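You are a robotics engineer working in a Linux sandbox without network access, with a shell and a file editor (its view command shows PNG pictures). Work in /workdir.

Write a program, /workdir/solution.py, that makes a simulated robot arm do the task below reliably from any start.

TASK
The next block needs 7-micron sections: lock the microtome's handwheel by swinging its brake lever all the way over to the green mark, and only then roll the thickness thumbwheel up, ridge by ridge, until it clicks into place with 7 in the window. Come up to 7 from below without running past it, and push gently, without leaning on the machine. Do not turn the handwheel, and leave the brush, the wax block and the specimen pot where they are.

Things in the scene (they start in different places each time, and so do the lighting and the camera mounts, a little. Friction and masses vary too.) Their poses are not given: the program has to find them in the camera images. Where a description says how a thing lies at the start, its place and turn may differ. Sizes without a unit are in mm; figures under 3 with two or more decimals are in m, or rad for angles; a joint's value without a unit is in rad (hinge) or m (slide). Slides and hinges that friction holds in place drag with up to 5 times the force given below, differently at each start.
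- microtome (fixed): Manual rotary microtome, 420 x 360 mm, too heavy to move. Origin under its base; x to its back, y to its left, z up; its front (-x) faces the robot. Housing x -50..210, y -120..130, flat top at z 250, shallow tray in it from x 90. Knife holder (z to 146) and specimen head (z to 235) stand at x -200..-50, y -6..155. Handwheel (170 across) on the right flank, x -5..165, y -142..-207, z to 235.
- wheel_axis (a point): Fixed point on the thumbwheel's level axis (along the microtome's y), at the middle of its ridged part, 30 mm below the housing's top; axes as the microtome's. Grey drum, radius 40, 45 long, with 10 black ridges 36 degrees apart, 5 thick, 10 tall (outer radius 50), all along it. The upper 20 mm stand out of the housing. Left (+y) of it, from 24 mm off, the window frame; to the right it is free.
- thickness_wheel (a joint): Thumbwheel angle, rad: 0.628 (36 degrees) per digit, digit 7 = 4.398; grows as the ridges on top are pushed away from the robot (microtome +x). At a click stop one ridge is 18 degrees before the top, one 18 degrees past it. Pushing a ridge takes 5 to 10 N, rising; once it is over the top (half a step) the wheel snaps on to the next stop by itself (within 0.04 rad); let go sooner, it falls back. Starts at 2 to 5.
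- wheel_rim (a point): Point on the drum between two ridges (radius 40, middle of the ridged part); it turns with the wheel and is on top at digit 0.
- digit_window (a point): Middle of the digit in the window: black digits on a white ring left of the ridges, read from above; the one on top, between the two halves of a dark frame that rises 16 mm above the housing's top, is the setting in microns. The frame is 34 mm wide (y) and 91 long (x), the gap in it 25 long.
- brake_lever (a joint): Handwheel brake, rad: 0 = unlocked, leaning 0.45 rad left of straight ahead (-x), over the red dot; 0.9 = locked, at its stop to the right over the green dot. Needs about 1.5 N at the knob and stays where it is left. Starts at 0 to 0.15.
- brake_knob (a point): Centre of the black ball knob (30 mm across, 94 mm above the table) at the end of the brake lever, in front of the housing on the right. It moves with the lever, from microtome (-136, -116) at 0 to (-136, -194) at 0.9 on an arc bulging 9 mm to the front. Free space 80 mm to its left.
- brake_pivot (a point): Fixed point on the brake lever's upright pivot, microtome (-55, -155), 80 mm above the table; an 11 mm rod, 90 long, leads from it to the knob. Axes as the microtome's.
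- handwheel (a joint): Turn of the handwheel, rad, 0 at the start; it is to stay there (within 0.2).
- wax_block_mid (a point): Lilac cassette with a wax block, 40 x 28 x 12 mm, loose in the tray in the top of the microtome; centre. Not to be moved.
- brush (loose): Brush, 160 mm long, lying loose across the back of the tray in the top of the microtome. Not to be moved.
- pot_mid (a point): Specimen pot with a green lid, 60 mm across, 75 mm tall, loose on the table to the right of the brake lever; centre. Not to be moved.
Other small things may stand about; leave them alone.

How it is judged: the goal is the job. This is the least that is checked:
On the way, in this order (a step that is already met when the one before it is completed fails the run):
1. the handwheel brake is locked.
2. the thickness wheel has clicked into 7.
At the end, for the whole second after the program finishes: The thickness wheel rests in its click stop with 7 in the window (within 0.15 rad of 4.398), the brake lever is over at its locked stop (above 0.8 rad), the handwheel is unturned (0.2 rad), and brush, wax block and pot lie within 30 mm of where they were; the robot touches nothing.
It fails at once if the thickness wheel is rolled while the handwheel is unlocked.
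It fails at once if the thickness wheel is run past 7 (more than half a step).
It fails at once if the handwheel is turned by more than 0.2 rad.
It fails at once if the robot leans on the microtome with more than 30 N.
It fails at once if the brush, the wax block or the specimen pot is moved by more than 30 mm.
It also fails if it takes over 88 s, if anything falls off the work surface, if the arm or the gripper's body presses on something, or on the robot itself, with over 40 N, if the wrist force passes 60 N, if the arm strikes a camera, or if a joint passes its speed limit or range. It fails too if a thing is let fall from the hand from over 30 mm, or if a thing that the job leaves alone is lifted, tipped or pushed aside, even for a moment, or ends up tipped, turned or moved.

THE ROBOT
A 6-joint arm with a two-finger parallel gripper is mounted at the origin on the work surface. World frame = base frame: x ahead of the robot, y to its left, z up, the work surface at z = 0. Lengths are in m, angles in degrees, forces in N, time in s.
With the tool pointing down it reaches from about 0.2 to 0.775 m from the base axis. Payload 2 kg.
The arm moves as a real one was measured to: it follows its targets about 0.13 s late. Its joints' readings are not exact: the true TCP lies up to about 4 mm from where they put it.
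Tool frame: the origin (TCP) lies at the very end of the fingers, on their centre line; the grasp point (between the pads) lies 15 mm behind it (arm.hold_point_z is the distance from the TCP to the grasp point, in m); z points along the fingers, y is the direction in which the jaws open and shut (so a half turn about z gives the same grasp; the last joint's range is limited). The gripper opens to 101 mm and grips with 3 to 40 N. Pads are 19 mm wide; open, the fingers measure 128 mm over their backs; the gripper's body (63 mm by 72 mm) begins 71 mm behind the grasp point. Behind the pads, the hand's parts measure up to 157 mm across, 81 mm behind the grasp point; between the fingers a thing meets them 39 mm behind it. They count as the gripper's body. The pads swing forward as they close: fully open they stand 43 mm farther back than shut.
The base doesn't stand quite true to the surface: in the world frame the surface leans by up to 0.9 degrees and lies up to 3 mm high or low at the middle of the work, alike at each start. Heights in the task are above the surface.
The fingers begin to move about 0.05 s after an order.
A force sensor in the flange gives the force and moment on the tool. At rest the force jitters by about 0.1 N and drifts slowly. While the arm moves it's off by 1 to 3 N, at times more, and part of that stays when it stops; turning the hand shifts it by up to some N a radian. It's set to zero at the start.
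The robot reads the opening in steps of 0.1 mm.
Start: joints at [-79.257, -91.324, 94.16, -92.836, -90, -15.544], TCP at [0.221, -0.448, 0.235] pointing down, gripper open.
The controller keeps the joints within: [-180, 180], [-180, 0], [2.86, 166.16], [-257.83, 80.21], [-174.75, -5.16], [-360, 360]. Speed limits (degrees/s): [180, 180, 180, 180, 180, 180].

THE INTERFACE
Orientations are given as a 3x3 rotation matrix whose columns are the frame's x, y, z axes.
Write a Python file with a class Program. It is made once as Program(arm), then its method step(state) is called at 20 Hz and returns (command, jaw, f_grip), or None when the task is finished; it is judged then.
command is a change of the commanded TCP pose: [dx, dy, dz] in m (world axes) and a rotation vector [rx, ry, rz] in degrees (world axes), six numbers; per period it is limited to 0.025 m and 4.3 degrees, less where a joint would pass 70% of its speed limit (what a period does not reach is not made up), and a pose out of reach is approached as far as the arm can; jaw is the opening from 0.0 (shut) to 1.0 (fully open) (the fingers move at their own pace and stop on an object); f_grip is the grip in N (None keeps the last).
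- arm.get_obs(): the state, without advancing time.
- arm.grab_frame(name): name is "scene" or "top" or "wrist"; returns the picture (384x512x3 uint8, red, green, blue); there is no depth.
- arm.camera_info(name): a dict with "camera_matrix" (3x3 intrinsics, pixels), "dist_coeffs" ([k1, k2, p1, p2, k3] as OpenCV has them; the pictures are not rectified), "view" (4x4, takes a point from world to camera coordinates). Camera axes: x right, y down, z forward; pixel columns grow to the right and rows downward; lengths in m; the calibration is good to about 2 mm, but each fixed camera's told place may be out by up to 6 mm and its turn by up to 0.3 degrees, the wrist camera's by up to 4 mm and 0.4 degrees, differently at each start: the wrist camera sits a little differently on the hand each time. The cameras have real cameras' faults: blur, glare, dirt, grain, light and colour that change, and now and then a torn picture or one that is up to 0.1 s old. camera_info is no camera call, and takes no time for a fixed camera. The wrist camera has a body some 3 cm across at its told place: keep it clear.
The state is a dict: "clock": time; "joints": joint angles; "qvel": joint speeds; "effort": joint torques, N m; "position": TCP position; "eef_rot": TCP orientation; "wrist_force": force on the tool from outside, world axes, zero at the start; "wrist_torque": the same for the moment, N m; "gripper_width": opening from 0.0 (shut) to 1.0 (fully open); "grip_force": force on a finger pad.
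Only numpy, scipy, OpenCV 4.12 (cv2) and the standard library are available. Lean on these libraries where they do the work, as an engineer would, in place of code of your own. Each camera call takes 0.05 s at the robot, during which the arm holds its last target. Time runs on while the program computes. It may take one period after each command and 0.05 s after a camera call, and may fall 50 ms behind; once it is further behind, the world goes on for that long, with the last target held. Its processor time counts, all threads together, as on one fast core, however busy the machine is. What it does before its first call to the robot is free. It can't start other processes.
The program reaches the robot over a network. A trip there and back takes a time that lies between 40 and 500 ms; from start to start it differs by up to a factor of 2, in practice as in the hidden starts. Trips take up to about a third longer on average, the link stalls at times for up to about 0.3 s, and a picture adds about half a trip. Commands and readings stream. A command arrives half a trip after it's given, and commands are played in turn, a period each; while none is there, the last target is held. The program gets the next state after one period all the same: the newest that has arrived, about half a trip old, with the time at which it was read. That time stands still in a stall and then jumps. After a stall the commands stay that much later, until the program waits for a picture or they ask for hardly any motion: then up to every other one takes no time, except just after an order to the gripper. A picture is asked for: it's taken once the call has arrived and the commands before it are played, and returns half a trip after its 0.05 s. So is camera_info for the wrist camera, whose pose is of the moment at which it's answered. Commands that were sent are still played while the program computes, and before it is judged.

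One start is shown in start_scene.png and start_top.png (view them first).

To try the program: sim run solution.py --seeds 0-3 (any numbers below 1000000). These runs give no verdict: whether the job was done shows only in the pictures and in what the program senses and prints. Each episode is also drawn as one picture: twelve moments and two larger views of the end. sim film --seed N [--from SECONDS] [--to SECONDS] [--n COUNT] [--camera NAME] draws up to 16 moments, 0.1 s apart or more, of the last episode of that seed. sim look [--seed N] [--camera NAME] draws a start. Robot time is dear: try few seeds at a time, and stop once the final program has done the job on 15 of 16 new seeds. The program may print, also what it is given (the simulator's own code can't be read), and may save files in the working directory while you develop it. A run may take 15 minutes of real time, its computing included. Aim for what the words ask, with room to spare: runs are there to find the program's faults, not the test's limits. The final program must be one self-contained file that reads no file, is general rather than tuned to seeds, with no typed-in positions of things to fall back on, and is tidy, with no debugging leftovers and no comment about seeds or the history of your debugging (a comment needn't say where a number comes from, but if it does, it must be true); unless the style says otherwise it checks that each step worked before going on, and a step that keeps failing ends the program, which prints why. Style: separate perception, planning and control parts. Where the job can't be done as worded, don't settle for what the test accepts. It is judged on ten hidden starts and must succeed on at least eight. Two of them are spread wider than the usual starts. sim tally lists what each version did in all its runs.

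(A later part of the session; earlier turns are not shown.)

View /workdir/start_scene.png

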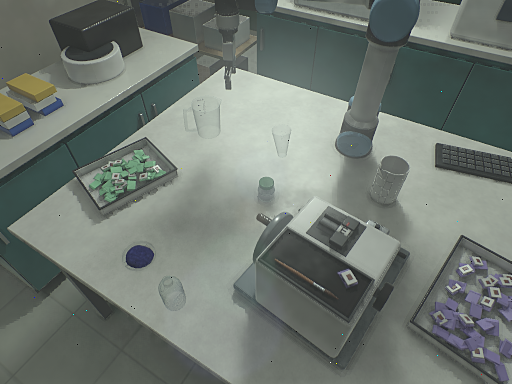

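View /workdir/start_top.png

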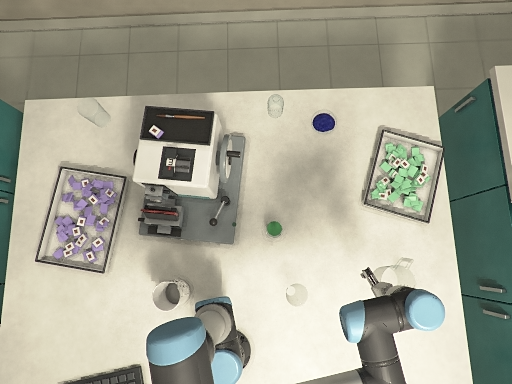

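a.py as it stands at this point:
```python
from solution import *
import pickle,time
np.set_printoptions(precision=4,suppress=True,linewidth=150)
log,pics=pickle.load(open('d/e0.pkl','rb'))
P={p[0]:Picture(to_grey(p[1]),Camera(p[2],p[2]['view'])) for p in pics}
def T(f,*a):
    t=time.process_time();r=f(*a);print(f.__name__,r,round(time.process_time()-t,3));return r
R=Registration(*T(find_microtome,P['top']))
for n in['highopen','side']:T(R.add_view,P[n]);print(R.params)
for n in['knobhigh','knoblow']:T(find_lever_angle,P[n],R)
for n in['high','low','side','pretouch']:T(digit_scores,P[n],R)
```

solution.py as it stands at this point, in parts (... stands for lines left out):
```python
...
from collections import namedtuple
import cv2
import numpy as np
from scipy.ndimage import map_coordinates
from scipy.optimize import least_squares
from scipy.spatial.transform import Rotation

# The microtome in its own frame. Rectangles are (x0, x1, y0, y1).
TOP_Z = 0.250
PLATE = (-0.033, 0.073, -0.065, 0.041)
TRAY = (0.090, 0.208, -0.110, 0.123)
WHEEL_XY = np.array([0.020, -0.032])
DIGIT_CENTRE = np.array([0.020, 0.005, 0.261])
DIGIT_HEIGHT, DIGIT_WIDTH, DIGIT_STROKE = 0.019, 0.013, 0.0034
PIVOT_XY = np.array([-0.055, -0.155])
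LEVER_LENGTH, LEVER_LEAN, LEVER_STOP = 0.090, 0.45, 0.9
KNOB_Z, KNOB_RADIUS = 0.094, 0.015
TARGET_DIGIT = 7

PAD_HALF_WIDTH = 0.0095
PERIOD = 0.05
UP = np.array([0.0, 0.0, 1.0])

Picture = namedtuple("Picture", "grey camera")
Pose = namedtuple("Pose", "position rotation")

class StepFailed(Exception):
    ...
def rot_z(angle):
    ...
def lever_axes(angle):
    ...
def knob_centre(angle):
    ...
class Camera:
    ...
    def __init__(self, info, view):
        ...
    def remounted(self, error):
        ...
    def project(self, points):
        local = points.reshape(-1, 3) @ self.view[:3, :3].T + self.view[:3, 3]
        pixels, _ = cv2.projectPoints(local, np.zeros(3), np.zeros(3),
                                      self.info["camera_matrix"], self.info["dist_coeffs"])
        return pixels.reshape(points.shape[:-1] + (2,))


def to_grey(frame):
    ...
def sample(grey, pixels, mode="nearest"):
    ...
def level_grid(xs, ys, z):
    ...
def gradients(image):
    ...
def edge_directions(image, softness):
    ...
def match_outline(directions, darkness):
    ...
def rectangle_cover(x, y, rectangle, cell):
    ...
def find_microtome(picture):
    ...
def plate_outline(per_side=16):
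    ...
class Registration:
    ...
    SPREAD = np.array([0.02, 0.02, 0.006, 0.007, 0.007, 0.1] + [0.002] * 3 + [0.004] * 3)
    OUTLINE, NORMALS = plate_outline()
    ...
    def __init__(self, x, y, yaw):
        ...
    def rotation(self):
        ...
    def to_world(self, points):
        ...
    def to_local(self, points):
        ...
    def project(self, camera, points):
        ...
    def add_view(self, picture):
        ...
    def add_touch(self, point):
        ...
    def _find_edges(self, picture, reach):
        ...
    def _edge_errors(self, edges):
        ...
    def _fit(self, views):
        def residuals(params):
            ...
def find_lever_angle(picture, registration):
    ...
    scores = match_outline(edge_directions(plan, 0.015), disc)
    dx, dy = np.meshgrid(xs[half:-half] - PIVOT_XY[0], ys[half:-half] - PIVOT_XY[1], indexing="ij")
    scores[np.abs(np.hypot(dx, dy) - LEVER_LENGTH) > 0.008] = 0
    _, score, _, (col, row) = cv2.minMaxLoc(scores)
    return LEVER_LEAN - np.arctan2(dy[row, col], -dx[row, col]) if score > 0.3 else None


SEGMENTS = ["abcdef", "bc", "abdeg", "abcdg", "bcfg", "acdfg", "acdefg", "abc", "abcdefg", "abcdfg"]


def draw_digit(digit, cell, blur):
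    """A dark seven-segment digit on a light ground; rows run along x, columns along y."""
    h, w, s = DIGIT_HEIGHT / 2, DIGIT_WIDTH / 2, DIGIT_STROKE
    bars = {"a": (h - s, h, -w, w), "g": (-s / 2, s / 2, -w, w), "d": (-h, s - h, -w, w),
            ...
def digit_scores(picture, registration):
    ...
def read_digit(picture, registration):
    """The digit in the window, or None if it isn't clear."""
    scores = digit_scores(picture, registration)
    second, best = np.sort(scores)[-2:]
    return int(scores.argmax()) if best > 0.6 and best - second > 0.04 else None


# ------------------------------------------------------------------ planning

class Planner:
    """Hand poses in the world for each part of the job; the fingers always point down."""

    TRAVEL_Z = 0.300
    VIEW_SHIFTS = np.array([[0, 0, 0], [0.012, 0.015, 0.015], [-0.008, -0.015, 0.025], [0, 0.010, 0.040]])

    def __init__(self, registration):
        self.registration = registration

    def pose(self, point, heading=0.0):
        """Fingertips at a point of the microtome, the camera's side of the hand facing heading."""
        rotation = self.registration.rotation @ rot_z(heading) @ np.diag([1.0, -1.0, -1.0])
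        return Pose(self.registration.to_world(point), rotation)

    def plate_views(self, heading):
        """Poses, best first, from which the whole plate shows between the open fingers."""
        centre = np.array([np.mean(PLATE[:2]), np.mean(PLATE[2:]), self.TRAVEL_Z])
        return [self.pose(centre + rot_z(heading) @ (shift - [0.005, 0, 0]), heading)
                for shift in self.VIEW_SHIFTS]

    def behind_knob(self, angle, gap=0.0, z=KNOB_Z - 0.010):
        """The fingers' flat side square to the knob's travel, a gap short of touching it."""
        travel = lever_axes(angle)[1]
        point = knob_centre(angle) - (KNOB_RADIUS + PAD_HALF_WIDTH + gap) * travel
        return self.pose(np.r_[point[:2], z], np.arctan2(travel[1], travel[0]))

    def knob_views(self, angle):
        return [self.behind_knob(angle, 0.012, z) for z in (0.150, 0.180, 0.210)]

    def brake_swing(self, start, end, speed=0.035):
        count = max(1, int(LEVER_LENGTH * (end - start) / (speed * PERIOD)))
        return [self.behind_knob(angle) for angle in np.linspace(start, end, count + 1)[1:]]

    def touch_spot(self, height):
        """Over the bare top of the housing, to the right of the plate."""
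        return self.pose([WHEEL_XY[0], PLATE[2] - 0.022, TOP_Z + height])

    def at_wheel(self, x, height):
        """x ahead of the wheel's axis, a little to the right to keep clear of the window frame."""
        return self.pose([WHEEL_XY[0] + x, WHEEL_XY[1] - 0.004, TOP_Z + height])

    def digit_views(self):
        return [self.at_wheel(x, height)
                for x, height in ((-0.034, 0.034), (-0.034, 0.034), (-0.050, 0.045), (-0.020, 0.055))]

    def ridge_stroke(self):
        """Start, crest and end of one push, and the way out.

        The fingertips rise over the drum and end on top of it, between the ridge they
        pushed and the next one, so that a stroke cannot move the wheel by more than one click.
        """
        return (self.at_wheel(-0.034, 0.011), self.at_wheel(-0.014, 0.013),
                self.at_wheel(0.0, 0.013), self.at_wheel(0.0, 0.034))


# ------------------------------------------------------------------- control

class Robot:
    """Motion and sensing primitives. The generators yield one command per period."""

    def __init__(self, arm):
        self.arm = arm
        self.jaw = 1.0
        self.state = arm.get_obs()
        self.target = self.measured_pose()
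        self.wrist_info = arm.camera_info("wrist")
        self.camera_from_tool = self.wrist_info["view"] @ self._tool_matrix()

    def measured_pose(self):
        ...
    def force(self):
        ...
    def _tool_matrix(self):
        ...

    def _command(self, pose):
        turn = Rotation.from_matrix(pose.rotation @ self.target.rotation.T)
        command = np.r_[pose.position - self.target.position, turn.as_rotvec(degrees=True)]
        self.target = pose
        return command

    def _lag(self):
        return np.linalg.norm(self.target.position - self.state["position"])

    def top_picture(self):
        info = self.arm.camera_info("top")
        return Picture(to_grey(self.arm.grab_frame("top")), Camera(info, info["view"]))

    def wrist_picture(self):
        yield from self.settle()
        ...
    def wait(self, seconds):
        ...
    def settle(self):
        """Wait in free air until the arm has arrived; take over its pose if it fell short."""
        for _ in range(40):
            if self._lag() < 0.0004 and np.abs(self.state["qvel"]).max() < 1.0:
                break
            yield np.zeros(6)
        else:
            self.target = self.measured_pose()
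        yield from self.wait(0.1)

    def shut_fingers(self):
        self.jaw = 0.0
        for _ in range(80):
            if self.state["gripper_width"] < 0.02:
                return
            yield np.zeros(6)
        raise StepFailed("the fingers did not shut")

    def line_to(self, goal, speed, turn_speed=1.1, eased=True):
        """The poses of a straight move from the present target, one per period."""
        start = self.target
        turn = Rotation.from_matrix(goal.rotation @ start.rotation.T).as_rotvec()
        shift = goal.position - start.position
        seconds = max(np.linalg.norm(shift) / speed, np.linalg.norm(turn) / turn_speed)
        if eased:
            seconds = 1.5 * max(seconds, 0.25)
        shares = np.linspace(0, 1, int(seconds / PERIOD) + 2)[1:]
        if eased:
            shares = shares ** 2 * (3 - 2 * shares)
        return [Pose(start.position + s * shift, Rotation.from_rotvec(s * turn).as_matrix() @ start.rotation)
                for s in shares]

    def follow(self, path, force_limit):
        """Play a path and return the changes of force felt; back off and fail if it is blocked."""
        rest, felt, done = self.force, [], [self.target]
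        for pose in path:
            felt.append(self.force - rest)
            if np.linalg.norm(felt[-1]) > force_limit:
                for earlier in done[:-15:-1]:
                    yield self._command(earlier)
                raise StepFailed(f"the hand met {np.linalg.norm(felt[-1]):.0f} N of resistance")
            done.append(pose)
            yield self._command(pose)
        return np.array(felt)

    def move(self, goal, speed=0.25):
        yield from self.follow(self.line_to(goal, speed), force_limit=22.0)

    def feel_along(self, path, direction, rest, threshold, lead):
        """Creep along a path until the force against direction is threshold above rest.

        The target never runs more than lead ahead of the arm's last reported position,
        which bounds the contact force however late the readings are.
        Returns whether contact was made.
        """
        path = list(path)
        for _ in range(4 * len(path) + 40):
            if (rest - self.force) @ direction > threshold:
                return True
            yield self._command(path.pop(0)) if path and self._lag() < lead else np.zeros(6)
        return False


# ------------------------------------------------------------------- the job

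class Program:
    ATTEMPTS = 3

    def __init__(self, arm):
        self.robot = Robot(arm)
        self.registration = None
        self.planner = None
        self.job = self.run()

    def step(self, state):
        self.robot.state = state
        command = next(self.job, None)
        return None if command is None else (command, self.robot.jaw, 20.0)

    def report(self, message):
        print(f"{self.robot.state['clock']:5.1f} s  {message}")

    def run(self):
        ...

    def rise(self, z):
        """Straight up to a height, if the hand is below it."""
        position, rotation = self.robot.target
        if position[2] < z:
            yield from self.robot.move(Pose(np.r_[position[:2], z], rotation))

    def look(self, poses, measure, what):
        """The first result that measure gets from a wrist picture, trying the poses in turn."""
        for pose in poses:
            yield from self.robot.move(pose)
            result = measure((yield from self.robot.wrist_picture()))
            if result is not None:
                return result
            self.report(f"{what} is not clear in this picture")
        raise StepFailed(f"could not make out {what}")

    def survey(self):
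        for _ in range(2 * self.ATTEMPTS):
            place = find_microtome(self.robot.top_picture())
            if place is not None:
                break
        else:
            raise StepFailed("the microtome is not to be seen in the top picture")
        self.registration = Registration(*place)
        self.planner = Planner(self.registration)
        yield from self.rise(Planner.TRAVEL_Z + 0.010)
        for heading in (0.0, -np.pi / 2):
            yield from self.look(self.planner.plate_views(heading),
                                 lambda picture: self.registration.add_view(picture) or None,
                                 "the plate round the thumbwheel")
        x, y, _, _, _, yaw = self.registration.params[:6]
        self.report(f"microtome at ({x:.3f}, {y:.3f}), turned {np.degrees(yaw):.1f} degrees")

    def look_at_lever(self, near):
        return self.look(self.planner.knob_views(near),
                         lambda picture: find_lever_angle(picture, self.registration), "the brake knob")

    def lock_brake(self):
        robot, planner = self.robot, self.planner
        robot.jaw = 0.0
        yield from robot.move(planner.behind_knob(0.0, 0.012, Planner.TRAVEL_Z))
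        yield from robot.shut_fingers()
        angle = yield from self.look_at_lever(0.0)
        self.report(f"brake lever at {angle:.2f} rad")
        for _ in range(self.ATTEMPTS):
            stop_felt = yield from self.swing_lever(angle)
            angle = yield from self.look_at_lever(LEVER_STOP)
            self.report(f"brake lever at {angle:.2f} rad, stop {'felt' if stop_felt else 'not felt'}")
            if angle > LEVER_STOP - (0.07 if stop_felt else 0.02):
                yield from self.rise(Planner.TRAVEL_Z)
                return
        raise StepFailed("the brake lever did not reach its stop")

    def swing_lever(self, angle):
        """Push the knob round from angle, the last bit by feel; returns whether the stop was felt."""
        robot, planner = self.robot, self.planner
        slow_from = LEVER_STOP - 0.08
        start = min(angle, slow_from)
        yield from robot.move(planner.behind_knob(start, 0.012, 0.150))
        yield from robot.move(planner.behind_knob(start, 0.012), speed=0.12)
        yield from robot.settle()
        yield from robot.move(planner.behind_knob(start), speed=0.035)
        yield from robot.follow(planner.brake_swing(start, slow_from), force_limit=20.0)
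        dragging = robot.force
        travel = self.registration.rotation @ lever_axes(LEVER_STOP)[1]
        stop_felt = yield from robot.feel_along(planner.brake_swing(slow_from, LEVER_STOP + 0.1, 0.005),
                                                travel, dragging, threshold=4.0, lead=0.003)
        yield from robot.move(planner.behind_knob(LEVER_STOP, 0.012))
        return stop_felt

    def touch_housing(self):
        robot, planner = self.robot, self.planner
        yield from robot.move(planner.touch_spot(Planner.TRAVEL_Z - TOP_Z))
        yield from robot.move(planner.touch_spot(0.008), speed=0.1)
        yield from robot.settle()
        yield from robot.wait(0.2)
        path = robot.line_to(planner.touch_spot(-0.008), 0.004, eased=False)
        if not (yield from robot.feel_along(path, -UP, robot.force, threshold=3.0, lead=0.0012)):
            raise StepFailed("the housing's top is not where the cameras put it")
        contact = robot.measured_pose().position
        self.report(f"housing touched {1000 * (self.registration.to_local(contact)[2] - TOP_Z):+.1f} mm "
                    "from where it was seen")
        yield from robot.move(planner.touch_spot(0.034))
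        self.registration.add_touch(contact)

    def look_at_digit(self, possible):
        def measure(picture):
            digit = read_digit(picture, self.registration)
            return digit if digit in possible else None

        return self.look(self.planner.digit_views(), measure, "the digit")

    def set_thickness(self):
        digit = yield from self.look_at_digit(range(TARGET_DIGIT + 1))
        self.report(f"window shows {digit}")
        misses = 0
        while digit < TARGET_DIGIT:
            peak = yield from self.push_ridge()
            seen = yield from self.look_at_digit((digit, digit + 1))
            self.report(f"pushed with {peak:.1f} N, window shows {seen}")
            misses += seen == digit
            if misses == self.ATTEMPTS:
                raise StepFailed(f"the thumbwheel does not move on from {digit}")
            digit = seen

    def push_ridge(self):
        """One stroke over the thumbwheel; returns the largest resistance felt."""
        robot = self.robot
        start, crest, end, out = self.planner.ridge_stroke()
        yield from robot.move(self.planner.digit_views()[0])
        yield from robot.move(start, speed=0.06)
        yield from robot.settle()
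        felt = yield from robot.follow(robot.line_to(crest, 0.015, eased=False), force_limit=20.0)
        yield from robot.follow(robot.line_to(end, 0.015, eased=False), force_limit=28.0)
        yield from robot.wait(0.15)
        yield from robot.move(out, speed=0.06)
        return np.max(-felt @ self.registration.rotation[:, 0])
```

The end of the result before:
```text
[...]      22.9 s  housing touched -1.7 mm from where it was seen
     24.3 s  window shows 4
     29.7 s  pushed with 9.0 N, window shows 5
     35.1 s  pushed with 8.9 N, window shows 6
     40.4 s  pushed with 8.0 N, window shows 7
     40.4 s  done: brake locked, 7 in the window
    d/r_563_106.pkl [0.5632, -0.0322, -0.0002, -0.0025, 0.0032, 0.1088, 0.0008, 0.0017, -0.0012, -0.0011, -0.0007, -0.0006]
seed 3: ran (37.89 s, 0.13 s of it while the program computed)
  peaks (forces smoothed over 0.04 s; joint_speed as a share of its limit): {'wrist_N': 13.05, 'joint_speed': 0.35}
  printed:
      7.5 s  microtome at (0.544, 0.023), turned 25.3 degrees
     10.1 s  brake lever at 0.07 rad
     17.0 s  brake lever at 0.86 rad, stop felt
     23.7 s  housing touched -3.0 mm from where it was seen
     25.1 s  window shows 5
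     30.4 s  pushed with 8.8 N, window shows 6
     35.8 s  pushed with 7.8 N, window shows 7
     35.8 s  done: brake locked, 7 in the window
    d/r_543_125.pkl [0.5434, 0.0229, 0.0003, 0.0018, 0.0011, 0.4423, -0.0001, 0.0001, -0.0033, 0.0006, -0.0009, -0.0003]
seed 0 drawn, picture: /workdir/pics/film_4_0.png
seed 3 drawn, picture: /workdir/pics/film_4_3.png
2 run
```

```bash
cd /workdir; cat > pl.py <<'E'
import sys,pickle,numpy as np,cv2
from solution import *
np.set_printoptions(precision=2,suppress=True,linewidth=170)
rows=[]
for f in sys.argv[1:]:
    log,pics,ev,p=pickle.load(open(f,'rb'))
    R=Registration(0,0,0);R.params=p
    t=np.array([s['clock'] for s,_ in log]);F=np.array([s['wrist_force'] for s,_ in log])@R.rotation
    im=np.full((360,1800,3),255,'u1')
    for v in range(-15,16,5):cv2.line(im,(0,180-v*10),(1800,180-v*10),(200,200,200))
    for v in range(0,50,5):cv2.putText(im,str(v),(int((v-9)*50),355),0,.5,(0,0,0))
    for k,c in enumerate([(0,0,255),(0,160,0),(255,0,0)]):cv2.polylines(im,[np.c_[(t-9)*50,180-F[:,k]*10].astype('i4')],False,c)
    rows.append(im)
cv2.imwrite('m.png',np.vstack(rows))
P=R.to_local([s['position'] for s,_ in log]);C=R.to_local([c for _,c in log])
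ang=lambda P:.45-np.arctan2(P[1]+.155,-(P[0]+.055))+np.arctan(24.5/90)
for i in range(len(t)):
    if P[i,2]<.09 and ang(P[i])>.7: print(round(t[i],2),round(ang(C[i]),3),round(ang(P[i]),3),F[i])
k=0
for i in range(len(t)):
    if .25<P[i,2]<.27 and P[i,1]>-.05 and k<80: k+=1;print(round(t[i],2),((P[i]-[.02,0,.25])*1000),F[i])
E
python3 pl.py d/r_543_125.pkl d/r_563_106.pkl
```

View /workdir/m.png

View /workdir/pics/film_4_0.png

```text
13.65 0.802 0.71 [ 0.83  2.02 -1.11]
13.69 0.822 0.726 [ 1.69  2.57 -0.19]
13.74 0.822 0.746 [ 0.91  2.1  -0.21]
13.8 0.822 0.769 [0.33 1.49 0.22]
13.85 0.822 0.789 [0.06 2.35 0.26]
13.9 0.824 0.804 [-0.38  1.96 -0.07]
13.94 0.827 0.811 [-0.7   1.98 -0.42]
13.99 0.83 0.816 [-0.23  2.19  0.43]
14.05 0.833 0.819 [-0.21  2.69 -0.35]
14.09 0.836 0.82 [-0.23  2.32 -0.31]
14.14 0.838 0.823 [ 0.17  2.51 -0.77]
14.2 0.841 0.826 [ 0.15  2.3  -0.41]
14.25 0.844 0.829 [-0.15  2.25 -0.03]
14.29 0.847 0.831 [-0.01  2.55 -0.4 ]
14.35 0.85 0.835 [-0.    2.06 -0.29]
14.4 0.853 0.838 [ 0.24  1.61 -0.49]
14.44 0.855 0.84 [ 0.1   2.06 -0.64]
14.5 0.858 0.843 [-0.13  2.44 -0.04]
14.54 0.861 0.845 [-0.42  1.9  -0.41]
14.59 0.864 0.848 [-0.22  2.29 -0.87]
14.64 0.867 0.851 [-0.33  1.72 -0.88]
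14.69 0.869 0.854 [-0.21  2.34 -0.69]
14.74 0.872 0.857 [-0.36  2.07 -0.86]
14.79 0.875 0.86 [-0.3   2.1  -0.43]
14.85 0.878 0.863 [-0.41  1.95 -0.41]
14.89 0.881 0.865 [-0.34  1.98 -0.06]
14.95 0.883 0.869 [-0.48  2.24 -0.63]
14.99 0.886 0.871 [-0.38  3.12 -0.22]
15.05 0.889 0.872 [-1.18  4.27  0.91]
15.09 0.884 0.873 [-1.91  5.89  1.47]
15.15 0.872 0.874 [-3.11  7.37  1.93]
15.2 0.854 0.876 [-3.2   8.13  3.04]
15.24 0.834 0.876 [-2.51  8.68  3.16]
15.3 0.815 0.873 [-1.08  5.36  1.6 ]
15.34 0.798 0.869 [-1.03  1.02 -0.63]
15.39 0.786 0.86 [-0.89 -0.24 -0.09]
15.45 0.782 0.841 [-0.46  0.78  0.1 ]
15.49 0.782 0.827 [-1.32  0.14  0.11]
15.54 0.782 0.81 [-1.15 -0.18 -0.27]
15.59 0.782 0.798 [-0.77 -0.12 -0.08]
15.64 0.782 0.788 [ 0.06  0.06 -1.23]
15.69 0.782 0.783 [-0.54  0.18 -2.02]
25.22 [-34.   -36.02  18.39] [-10.01  -3.58   0.7 ]
25.26 [-34.   -36.02  16.36] [-10.09  -3.66   0.04]
25.32 [-34.03 -36.    13.97] [-10.34  -2.97   0.12]
25.37 [-34.04 -36.    12.57] [-10.19  -3.2    0.16]
25.41 [-34.03 -35.99  11.83] [-9.79 -2.65 -0.09]
25.46 [-34.04 -35.99  11.35] [-10.46  -2.93  -0.14]
25.51 [-34.02 -36.01  11.16] [-9.98 -3.36  0.6 ]
25.56 [-34.02 -36.01  11.07] [-10.31  -2.91   0.12]
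25.61 [-34.01 -36.    11.04] [-9.93 -3.22  0.45]
25.67 [-34.   -36.    11.01] [-9.92 -3.31  0.5 ]
25.71 [-34.   -36.    11.02] [-10.52  -3.22   0.35]
25.76 [-33.85 -35.95  11.03] [-10.17  -2.94   0.74]
25.81 [-33.44 -35.97  11.09] [-10.38  -3.18   0.47]
25.87 [-32.77 -35.99  11.15] [-10.48  -3.05   0.22]
25.91 [-32.21 -36.    11.2 ] [-10.38  -3.01   0.27]
25.96 [-31.5  -36.01  11.27] [-10.4   -3.59   0.36]
26.01 [-30.77 -36.01  11.34] [-10.52  -3.22   0.52]
26.07 [-29.92 -36.02  11.42] [-10.43  -3.26   0.74]
26.12 [-29.18 -36.    11.48] [-10.33  -3.44   0.17]
26.16 [-28.62 -36.01  11.55] [-12.    -3.81   0.47]
26.21 [-27.99 -36.05  11.68] [-13.99  -3.38   2.34]
26.26 [-27.34 -36.05  11.82] [-15.09  -2.95   3.94]
26.32 [-26.55 -36.09  12.02] [-16.37  -3.03   5.36]
26.36 [-25.95 -36.09  12.17] [-16.64  -3.13   6.13]
26.41 [-25.23 -36.11  12.33] [-16.95  -2.86   6.38]
26.46 [-24.49 -36.11  12.42] [-16.99  -2.85   6.75]
26.51 [-23.76 -36.12  12.51] [-17.01  -2.75   7.  ]
26.56 [-23.04 -36.13  12.58] [-16.99  -2.25   6.79]
26.61 [-22.31 -36.14  12.68] [-17.28  -3.15   7.23]
26.67 [-21.45 -36.15  12.78] [-17.41  -2.62   7.23]
26.71 [-20.84 -36.15  12.86] [-17.62  -2.84   7.1 ]
26.76 [-20.11 -36.16  12.93] [-17.79  -3.5    7.25]
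26.82 [-19.28 -36.17  13.04] [-18.12  -3.25   8.25]
26.86 [-18.67 -36.18  13.14] [-18.95  -3.02   8.57]
26.92 [-17.8  -36.18  13.26] [-18.74  -2.81   8.78]
26.92 [-17.8  -36.18  13.26] [-18.74  -2.81   8.78]
26.92 [-17.8  -36.18  13.26] [-18.74  -2.81   8.78]
26.92 [-17.8  -36.18  13.26] [-18.74  -2.81   8.78]
26.92 [-17.8  -36.18  13.26] [-18.74  -2.81   8.78]
27.17 [-15.25 -36.19  13.41] [-16.11  -3.23   5.95]
27.21 [-15.16 -36.19  13.38] [-16.29  -3.12   5.63]
27.27 [-14.87 -36.19  13.39] [-15.69  -3.08   5.88]
27.32 [-14.32 -36.17  13.44] [-14.39  -3.12   3.91]
27.36 [-13.74 -36.16  13.38] [-13.17  -3.51   2.3 ]
27.42 [-12.88 -36.14  13.25] [-12.05  -3.31   2.19]
27.46 [-12.23 -36.09  13.19] [-11.61  -3.41   0.89]
27.51 [-11.42 -36.05  13.09] [-9.9  -2.44  0.45]
27.56 [-10.67 -36.01  13.05] [-10.56  -3.15  -0.14]
27.61 [ -9.93 -36.    13.03] [-10.69  -2.9    0.06]
27.66 [ -9.2  -35.99  13.01] [-10.48  -2.72  -0.17]
27.72 [ -8.27 -36.02  13.08] [-10.02  -2.87   0.73]
27.76 [ -7.64 -36.03  13.13] [-10.25  -2.88   0.97]
27.81 [ -6.89 -36.02  13.14] [-10.08  -3.13   1.35]
27.86 [ -6.17 -36.04  13.14] [-10.35  -3.12   0.87]
27.91 [ -5.44 -36.02  13.13] [-9.98 -3.4   0.67]
27.96 [ -4.72 -36.02  13.1 ] [-10.58  -3.35   0.29]
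28.02 [ -3.87 -36.01  13.09] [-10.33  -2.8    0.28]
28.06 [ -3.26 -36.01  13.08] [-9.93 -3.26  0.51]
28.12 [ -2.44 -36.    13.02] [-10.8   -2.87   0.11]
28.17 [ -1.71 -36.02  13.01] [-10.11  -2.55  -0.1 ]
28.21 [ -1.11 -36.01  13.02] [-10.42  -2.54  -0.39]
28.26 [ -0.54 -36.    13.  ] [-10.76  -2.67  -0.66]
28.32 [ -0.26 -35.97  13.14] [-10.62  -2.75  -0.52]
28.37 [ -0.15 -35.98  13.7 ] [-10.59  -3.02  -0.13]
28.41 [ -0.1  -35.99  14.63] [-10.38  -3.34  -0.25]
28.46 [ -0.08 -35.99  16.3 ] [-10.7   -2.95  -1.09]
28.51 [ -0.05 -35.99  18.44] [-10.58  -3.59  -0.38]
30.8 [-33.98 -36.01  18.82] [-10.27  -3.01  -0.05]
30.85 [-34.01 -35.99  16.34] [-9.82 -2.78  0.06]
30.9 [-34.02 -35.99  14.27] [-10.26  -3.22   0.17]
30.96 [-34.03 -35.99  12.57] [-10.67  -3.4    0.41]
31.0 [-34.03 -35.98  11.84] [-10.19  -3.32   0.16]
31.05 [-34.04 -35.98  11.34] [-10.16  -3.    -0.25]
31.1 [-34.02 -35.99  11.15] [-10.24  -3.09   0.58]
31.16 [-34.01 -35.99  11.06] [-10.    -2.89   0.15]
31.2 [-34.   -36.02  11.04] [-9.87 -3.12  0.25]
31.25 [-34.01 -36.01  11.03] [-9.71 -3.24 -0.22]
31.3 [-34.   -36.    11.02] [-10.2   -3.13   0.51]
31.35 [-33.85 -35.95  11.03] [-10.13  -3.15   0.11]
31.4 [-33.45 -35.97  11.08] [-10.19  -3.19   0.22]
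```

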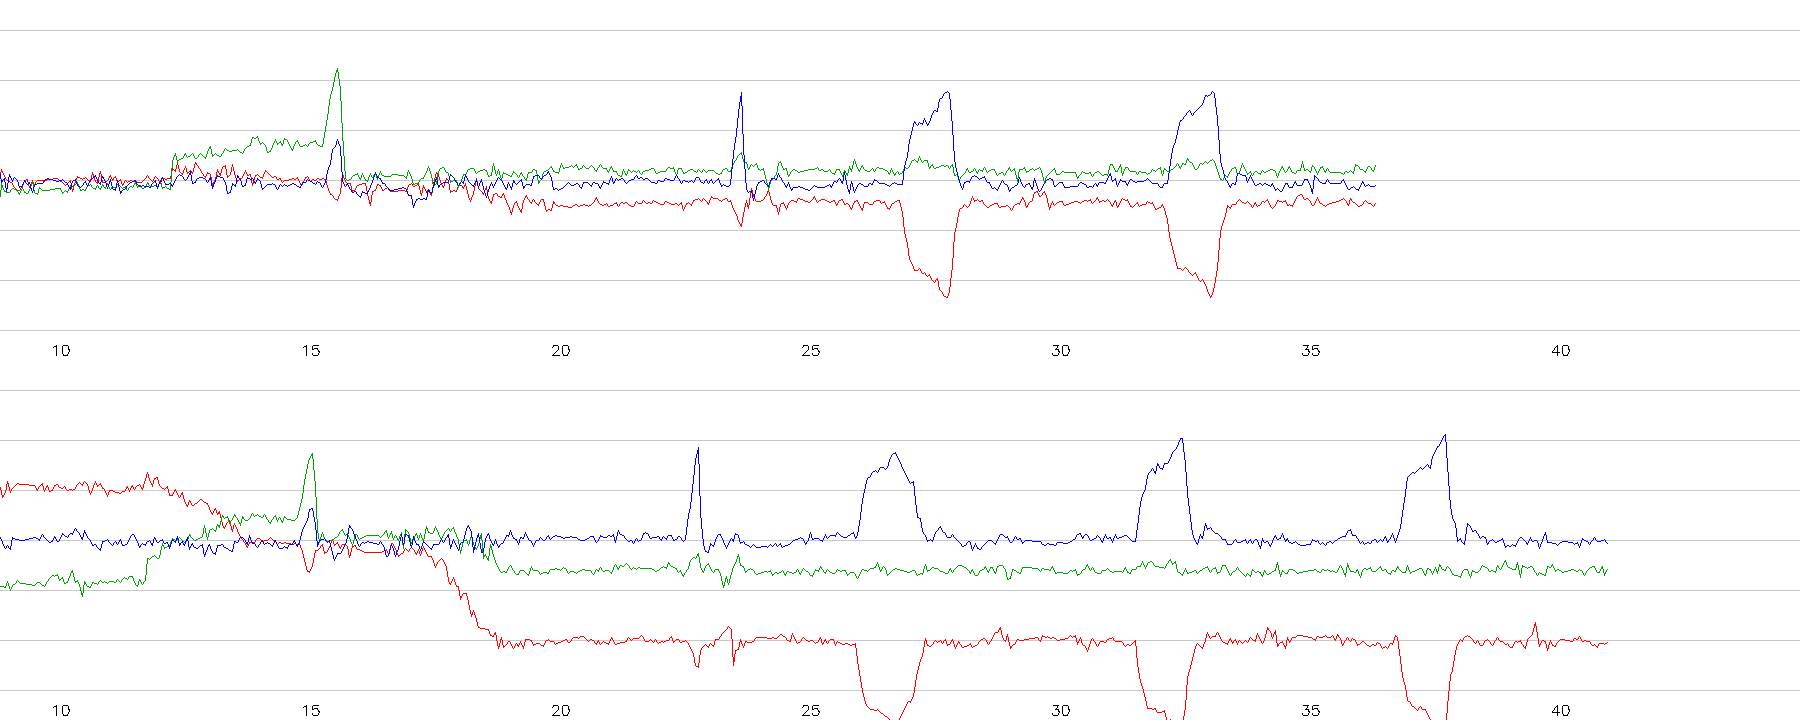

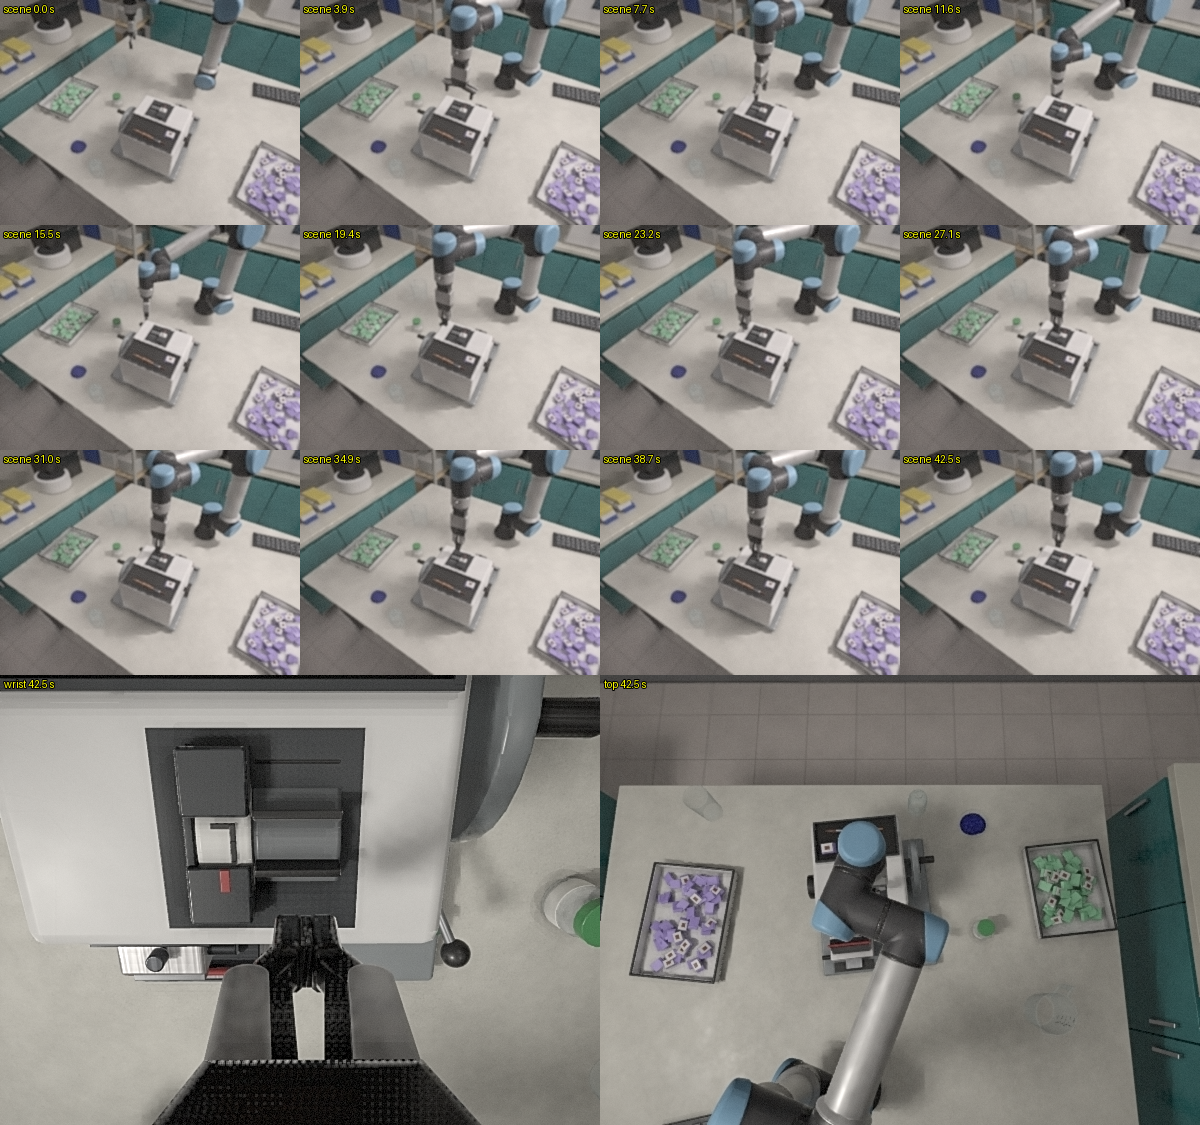

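```bash
cd /workdir; cat > b.py <<'E'
import sys,pickle,numpy as np,cv2
from solution import *
np.set_printoptions(precision=2,suppress=True,linewidth=170)
rows=[];dg=[]
for f in sys.argv[1:]:
    log,pics,ev,p=pickle.load(open(f,'rb'))
    R=Registration(0,0,0);R.params=p;row=[]
    W=[Picture(q[2],Camera(q[3],q[4])) for q in pics if q[0]=='w']
    for pic in W[2:4]:
      for z in(.094,.08):
        t=-np.arange(-200,200)*.0004
        im=sample(pic.grey,R.project(pic.camera,level_grid(t-.1,t-.155,z)))
        im=cv2.cvtColor(cv2.normalize(im,None,0,255,cv2.NORM_MINMAX).astype('u1'),cv2.COLOR_GRAY2BGR)
        px=lambda q:(round(200-(q[1]+.155)/.0004),round(200-(q[0]+.1)/.0004))
        if z>.09:
            for a in(0,.9):cv2.circle(im,px(knob_centre(a)),38,(0,0,255))
        else:cv2.circle(im,px(PIVOT_XY),36,(0,255,0))
        row.append(im)
      print(find_lever_angle(pic,R))
    rows.append(np.hstack(row))
    for pic in W[4:]:
        print(digit_scores(pic,R));t=-np.arange(-100,100)*.00015
        dg.append(cv2.cvtColor(cv2.normalize(sample(pic.grey,R.project(pic.camera,level_grid(t,t,0.)+DIGIT_CENTRE)),None,0,255,cv2.NORM_MINMAX).astype('u1'),cv2.COLOR_GRAY2BGR))
dg=(dg+[dg[0]*0]*8)[:8]
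cv2.imwrite('m.png',np.vstack(rows+[np.hstack(dg)]))
E
python3 b.py d/r_543_125.pkl d/r_563_106.pkl
```

View /workdir/m.png

```text
0.06949362288763383
0.8649057576908742
[0.67 0.27 0.59 0.76 0.5  0.95 0.89 0.52 0.79 0.84]
[0.73 0.18 0.67 0.68 0.4  0.87 0.95 0.39 0.83 0.73]
[0.64 0.78 0.49 0.72 0.41 0.53 0.43 0.95 0.54 0.62]
0.0451082137149153
0.8693416475500297
[0.52 0.65 0.4  0.57 0.91 0.6  0.53 0.61 0.62 0.68]
[0.65 0.26 0.57 0.71 0.51 0.87 0.8  0.55 0.73 0.79]
[0.73 0.16 0.67 0.66 0.38 0.81 0.87 0.39 0.79 0.71]
[0.6  0.87 0.49 0.66 0.53 0.49 0.41 0.93 0.53 0.6 ]
```

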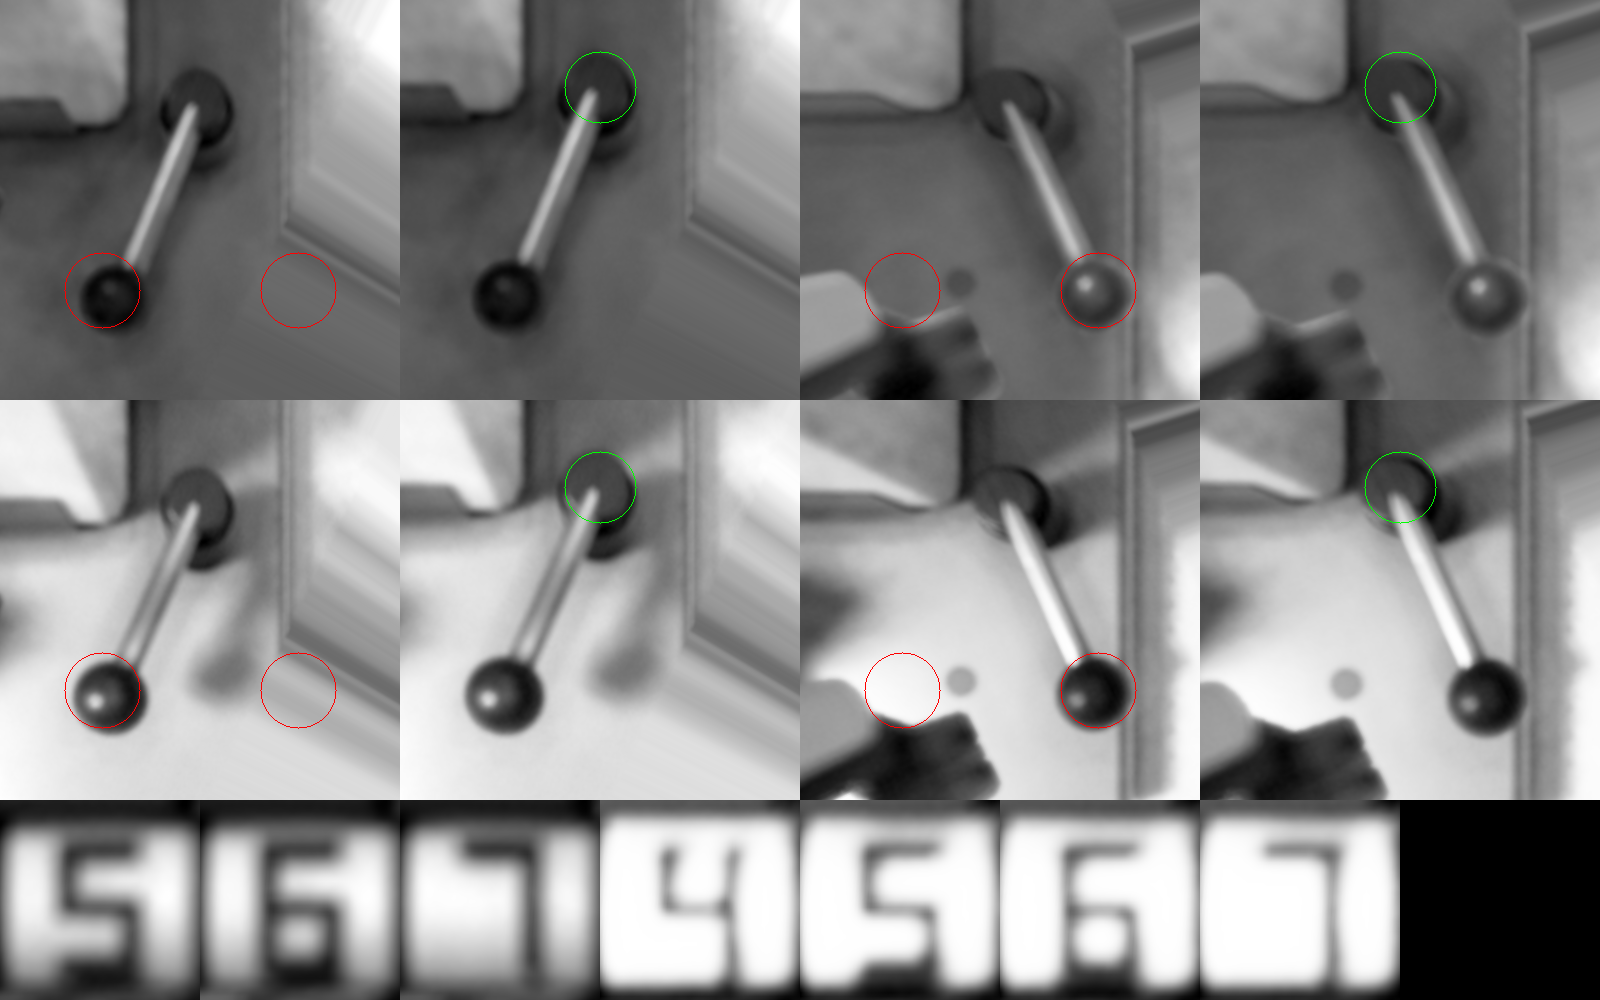

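```bash
cd /workdir; python3 - <<'E'
s=open('solution.py').read()
def rep(a,b):
    global s
    assert s.count(a)==1,a
    s=s.replace(a,b)
def between(a,b,new):
    global s
    i=s.index(a);j=s.index(b,i);s=s[:i]+new+s[j:]
rep("PLATE = (-0.033, 0.073, -0.065, 0.041)","PLATE = (-0.033, 0.073, -0.0665, 0.0395)")
rep("TRAY = (0.090, 0.208, -0.110, 0.123)","TRAY = (0.090, 0.208, -0.112, 0.122)")
rep("WHEEL_XY = np.array([0.020, -0.032])","WHEEL_XY = np.array([0.020, -0.0335])")
rep("DIGIT_CENTRE = np.array([0.020, 0.005, 0.261])","DIGIT_CENTRE = np.array([0.019, 0.0035, 0.261])")
rep("DIGIT_HEIGHT, DIGIT_WIDTH, DIGIT_STROKE = 0.019, 0.013, 0.0034","DIGIT_HEIGHT, DIGIT_WIDTH = 0.0175, 0.0098  # between the middles of the strokes")
rep("PAD_HALF_WIDTH = 0.0095","FINGER_HALF_WIDTH = 0.0105")
rep("+ PAD_HALF_WIDTH +","+ FINGER_HALF_WIDTH +")
rep('''        pixels, _ = cv2.projectPoints(local, np.zeros(3), np.zeros(3),
                                      self.info["camera_matrix"], self.info["dist_coeffs"])''','''        pixels, _ = cv2.projectPoints(local, np.zeros(3), np.zeros(3),
                                      self.info["camera_matrix"], self.info["dist_coeffs"])''')
between("SEGMENTS = [","# ------------------------------------------------------------------ planning",'''class DigitReader:
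    """Reads the window by correlation with drawn seven-segment digits."""

    SEGMENTS = ["abcdef", "bc", "abdeg", "abcdg", "bcfg", "acdfg", "acdefg", "abc", "abcdefg", "abcdfg"]
    # (stroke, blur): overexposure thins the strokes, poor focus smears them.
    LOOKS = [(0.0016, 0.0006), (0.0028, 0.0008), (0.0034, 0.0014)]
    CELL = 0.0005

    def __init__(self):
        self.templates = [[self._draw(segments, *look) for look in self.LOOKS] for segments in self.SEGMENTS]

    def _draw(self, segments, stroke, blur):
        """A dark digit on a light ground; rows run along x, columns along y."""
        h, w = DIGIT_HEIGHT / 2, DIGIT_WIDTH / 2
        lines = {"a": (h, h, -w, w), "b": (0, h, -w, -w), "c": (-h, 0, -w, -w), "d": (-h, -h, -w, w),
                 "e": (-h, 0, w, w), "f": (0, h, w, w), "g": (0, 0, -w, w)}
        x, y = np.mgrid[-21:22, -18:19] * self.CELL
        thickness = np.array([-0.5, 0.5, -0.5, 0.5]) * stroke
        ink = np.max([rectangle_cover(x, y, lines[name] + thickness, self.CELL) for name in segments], axis=0)
        return cv2.GaussianBlur((1 - ink).astype(np.float32), (0, 0), blur / self.CELL)

    def misfits(self, picture, registration):
        """One minus the best correlation of the window's content with each of the ten digits."""
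        span = np.arange(-27, 28) * self.CELL
        points = level_grid(span, span[2:-2], 0.0) + DIGIT_CENTRE
        window = sample(picture.grey, registration.project(picture.camera, points))
        window /= window.max(axis=1, keepdims=True) + 1  # evens out the shading of the curved ring
        return np.array([1 - max(cv2.matchTemplate(window, t, cv2.TM_CCOEFF_NORMED).max() for t in looks)
                         for looks in self.templates])

    def read(self, picture, registration, possible):
        """Which of the possible digits is in the window, or None if that isn't clear."""
        misfits = self.misfits(picture, registration)
        best, second = sorted(possible, key=lambda digit: misfits[digit])[:2]
        clear = misfits[best] < min(0.4, misfits[second] / 1.2, 1.2 * misfits.min())
        return best if clear else None


''')
between("    def digit_views","# ------------------------------------------------------------------- control",'''    def digit_views(self):
        """Poses, best first, with the window in view; the first is over the start of a stroke."""
        return [self.at_wheel(-0.036, 0.034), self.at_wheel(-0.050, 0.040, 0.025),
                self.at_wheel(-0.020, 0.055, -0.020), self.at_wheel(-0.070, 0.034, 0.040)]

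    def ridge_stroke(self):
        """Waypoints of one push, from in front of the nearer ridge.

        The fingertips rise with the ridge, so as not to rub on it, and end over the drum's
        top between that ridge and the next: a stroke cannot be worth more than one click.
        """
        return [self.at_wheel(x, height) for x, height in
                ((-0.036, 0.0102), (-0.029, 0.0102), (-0.021, 0.0124), (-0.013, 0.0134), (-0.001, 0.0134))]

    def over_wheel(self):
        return self.at_wheel(-0.001, 0.034)


''')
rep("def at_wheel(self, x, height):","def at_wheel(self, x, height, y=-0.004):")
rep('"""x ahead of the wheel\'s axis, a little to the right to keep clear of the window frame."""','"""Relative to the middle of the ridges; by default a little right, clear of the window frame."""')
rep("WHEEL_XY[1] - 0.004, TOP_Z + height])","WHEEL_XY[1] + y, TOP_Z + height])")
between("    def follow(","# ------------------------------------------------------------------- the job",'''    def follow(self, path, force_limit):
        """Play a path and return the largest change of force; back off and fail if it is blocked."""
        rest, peak, done = self.force, 0.0, [self.target]
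        for pose in path:
            felt = np.linalg.norm(self.force - rest)
            turned = Rotation.from_matrix(pose.rotation @ done[0].rotation.T).magnitude()
            if felt > force_limit + self.FORCE_SHIFT_PER_RAD * turned:
                for earlier in done[:-15:-1]:
                    yield self._command(earlier)
                raise StepFailed(f"the hand met {felt:.0f} N of resistance")
            peak = max(peak, felt)
            done.append(pose)
            yield self._command(pose)
        return peak

    def move(self, goal, speed=0.25):
        yield from self.follow(self.line_to(goal, speed), force_limit=20.0)

    def glide(self, waypoints, speed, force_limit):
        """Through waypoints at an even speed; returns the largest change of force."""
        path = []
        for goal in waypoints:
            path += self.line_to(goal, speed, start=path[-1] if path else None, eased=False)
        return (yield from self.follow(path, force_limit))

    def feel_along(self, path, direction, threshold, lead):
        """Creep along a path until the force against direction has risen by threshold.

        The target never runs more than lead ahead of the arm's last reported position,
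        which bounds the contact force however late the readings are.
        Returns whether contact was made.
        """
        readings = []
        for command in self.wait(0.35):
            readings.append(self.force)
            yield command
        rest, path = np.mean(readings, axis=0), list(path)
        for _ in range(2 * len(path) + 40):
            if (rest - self.force) @ direction > threshold:
                return True
            ahead = (self.target.position - self.state["position"]) @ direction
            yield self._command(path.pop(0)) if path and ahead < lead else np.zeros(6)
        return False


''')
rep('''one command per period."""

    def __init__(self, arm):''','''one command per period."""

    FORCE_SHIFT_PER_RAD = 12.0  # allowance for the force sensor's zero moving as the hand turns

    def __init__(self, arm):''')
rep('''def line_to(self, goal, speed, turn_speed=1.1, eased=True):
        """The poses of a straight move from the present target, one per period."""
        start = self.target''','''def line_to(self, goal, speed, start=None, eased=True, turn_speed=1.1):
        """The poses of a straight move, by default from the present target, one per period."""
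        start = start or self.target''')
rep('''    def _lag(self):
        return np.linalg.norm(self.target.position - self.state["position"])

''','')
rep('''            if self._lag() < 0.0004 and''','''            lag = np.linalg.norm(self.target.position - self.state["position"])
            if lag < 0.0004 and''')
rep('''    def knob_views(self, angle):
        return [self.behind_knob(angle, 0.012, z) for z in (0.150, 0.180, 0.210)]''','''    def locked_knob_views(self):
        return [self.behind_knob(LEVER_STOP, gap, z) for gap, z in ((0.012, 0.150), (0.030, 0.220))]''')
s=s[:s.index("    def look(self")]+'''    def look(self, poses, measure, what):
        """The first result that measure gets from a wrist picture, trying the poses in turn, or None."""
        for pose in poses:
            yield from self.robot.move(pose)
            result = measure((yield from self.robot.wrist_picture()))
            if result is not None:
                return result
            self.report(f"{what} is not clear in this picture")
        return None

    def survey(self):
        for _ in range(2 * self.ATTEMPTS):
            place = find_microtome(self.robot.top_picture())
            if place is not None:
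                break
        else:
            raise StepFailed("the microtome is not to be seen in the top picture")
        self.registration = Registration(*place)
        self.planner = Planner(self.registration)
        yield from self.rise(Planner.TRAVEL_Z + 0.010)
        for heading in (0.0, -np.pi / 2):
            if not (yield from self.look(self.planner.plate_views(heading),
                                         lambda picture: self.registration.add_view(picture) or None,
                                         "the plate")):
                raise StepFailed("the wrist camera cannot make out the plate round the thumbwheel")
        x, y, _, _, _, yaw = self.registration.params[:6]
        self.report(f"microtome at ({x:.3f}, {y:.3f}), turned {np.degrees(yaw):.1f} degrees")

    def lock_brake(self):
        robot, planner = self.robot, self.planner
        robot.jaw = 0.0
        yield from robot.move(planner.behind_knob(0.0, 0.010, Planner.TRAVEL_Z))
        yield from robot.shut_fingers()
        for _ in range(self.ATTEMPTS):
            stop_felt = yield from self.swing_lever()
            angle = yield from self.look(planner.locked_knob_views(),
                                         lambda picture: find_lever_angle(picture, self.registration),
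                                         "the brake knob")
            self.report(f"brake lever: stop {'felt' if stop_felt else 'not felt'}, "
                        + ("knob not seen" if angle is None else f"knob seen at {angle:.2f} rad"))
            locked = stop_felt if angle is None else angle > LEVER_STOP - (0.07 if stop_felt else 0.02)
            if locked:
                yield from self.rise(Planner.TRAVEL_Z)
                return
        raise StepFailed("the brake lever did not reach its stop")

    def swing_lever(self):
        """Sweep the knob's whole arc, the last bit by feel; returns whether the stop was felt."""
        robot, planner = self.robot, self.planner
        slow_from = LEVER_STOP - 0.09
        yield from robot.move(planner.behind_knob(0.0, 0.010, 0.150))
        yield from robot.move(planner.behind_knob(0.0, 0.010), speed=0.1)
        yield from robot.settle()
        yield from robot.glide([planner.behind_knob(0.0)], 0.03, force_limit=15.0)
        yield from robot.follow(planner.brake_swing(0.0, slow_from, 0.03), force_limit=15.0)
        travel = self.registration.rotation @ lever_axes(LEVER_STOP)[1]
        stop_felt = yield from robot.feel_along(planner.brake_swing(slow_from, LEVER_STOP + 0.1, 0.004),
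                                                travel, threshold=5.0, lead=0.0035)
        yield from robot.move(planner.behind_knob(LEVER_STOP, 0.012))
        return stop_felt

    def touch_housing(self):
        robot, planner = self.robot, self.planner
        yield from robot.move(planner.touch_spot(Planner.TRAVEL_Z - TOP_Z))
        yield from robot.move(planner.touch_spot(0.009), speed=0.1)
        yield from robot.settle()
        path = robot.line_to(planner.touch_spot(-0.009), 0.004, eased=False)
        if not (yield from robot.feel_along(path, -UP, threshold=3.0, lead=0.0012)):
            raise StepFailed("the housing's top is not where the cameras put it")
        contact = robot.measured_pose().position
        self.report(f"housing touched {1000 * (self.registration.to_local(contact)[2] - TOP_Z):+.1f} mm "
                    "from where it was seen")
        yield from robot.move(planner.touch_spot(0.034))
        self.registration.add_touch(contact)

    def read_window(self, possible):
        digit = yield from self.look(self.planner.digit_views(),
                                     lambda picture: self.reader.read(picture, self.registration, possible),
                                     "the digit")
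        if digit is None:
            raise StepFailed(f"the window does not clearly show one of {list(possible)}")
        return digit

    def set_thickness(self):
        digit = yield from self.read_window(range(TARGET_DIGIT + 1))
        self.report(f"window shows {digit}")
        misses = 0
        while digit < TARGET_DIGIT:
            peak = yield from self.push_ridge()
            seen = yield from self.read_window((digit, digit + 1))
            self.report(f"pushed with {peak:.1f} N, window shows {seen}")
            misses += seen == digit
            if misses == self.ATTEMPTS:
                raise StepFailed(f"the thumbwheel does not move on from {digit}")
            digit = seen

    def push_ridge(self):
        """One stroke over the thumbwheel; returns the largest force felt."""
        robot, planner = self.robot, self.planner
        start, *waypoints = planner.ridge_stroke()
        yield from robot.move(planner.digit_views()[0])
        yield from robot.move(start, speed=0.06)
        yield from robot.settle()
        peak = yield from robot.glide(waypoints, 0.015, force_limit=22.0)
        yield from robot.wait(0.15)
        yield from robot.move(planner.over_wheel(), speed=0.06)
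        return peak
'''
rep('''        self.robot = Robot(arm)
''','''        self.reader = DigitReader()
        self.robot = Robot(arm)
''')
rep("def brake_swing(self, start, end, speed=0.035)","def brake_swing(self, start, end, speed)")
open('solution.py','w').write(s)
E
cat > c.py <<'E'
import pickle,solution as S
from solution import *
np.set_printoptions(precision=2,suppress=True,linewidth=170)
D=[]
for f,ds in(('d/r_543_125.pkl',[5,6,7]),('d/r_563_106.pkl',[4,5,6,7])):
    log,pics,ev,p=pickle.load(open(f,'rb'));R=Registration(0,0,0);R.params=p.copy();R.params[:3]=R.to_world([0,.0015,0])
    W=[Picture(q[2],Camera(q[3],q[4])) for q in pics if q[0]=='w']
    D+=[(w,R,d) for w,d in zip(W[4:],ds)]
for h in(.0155,.0165,.0175,.0185):
  for w in(.009,.0098,.0106):
    S.DIGIT_HEIGHT,S.DIGIT_WIDTH=h,w;r=DigitReader();print(h,w,np.array([r.misfits(p,R)[d] for p,R,d in D]))
S.DIGIT_HEIGHT,S.DIGIT_WIDTH=.0175,.0098;r=DigitReader()
for p,R,d in D:print(d,r.misfits(p,R))
E
python3 c.py
```

```text
0.0155 0.009 [0.11 0.11 0.02 0.14 0.34 0.34 0.09]
0.0155 0.0098 [0.1  0.1  0.02 0.14 0.33 0.33 0.1 ]
0.0155 0.0106 [0.12 0.12 0.03 0.2  0.35 0.35 0.11]
0.0165 0.009 [0.03 0.03 0.01 0.12 0.2  0.21 0.07]
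0.0165 0.0098 [0.03 0.02 0.01 0.12 0.19 0.2  0.07]
0.0165 0.0106 [0.05 0.05 0.02 0.18 0.2  0.21 0.09]
0.0175 0.009 [0.02 0.02 0.01 0.11 0.13 0.14 0.06]
0.0175 0.0098 [0.02 0.02 0.01 0.11 0.12 0.13 0.06]
0.0175 0.0106 [0.05 0.06 0.02 0.17 0.14 0.15 0.07]
0.0185 0.009 [0.03 0.03 0.02 0.1  0.11 0.11 0.05]
0.0185 0.0098 [0.04 0.04 0.02 0.11 0.12 0.13 0.06]
0.0185 0.0106 [0.08 0.09 0.03 0.17 0.14 0.16 0.07]
5 [0.31 0.68 0.41 0.21 0.47 0.02 0.11 0.53 0.17 0.1 ]
6 [0.24 0.76 0.31 0.29 0.55 0.1  0.02 0.63 0.1  0.2 ]
7 [0.45 0.17 0.59 0.31 0.5  0.53 0.66 0.01 0.49 0.38]
4 [0.46 0.31 0.65 0.44 0.11 0.39 0.48 0.37 0.37 0.29]
5 [0.3  0.76 0.4  0.27 0.65 0.12 0.2  0.61 0.27 0.21]
6 [0.25 0.83 0.33 0.33 0.74 0.19 0.13 0.73 0.21 0.29]
7 [0.39 0.15 0.52 0.31 0.5  0.48 0.56 0.06 0.45 0.38]
```

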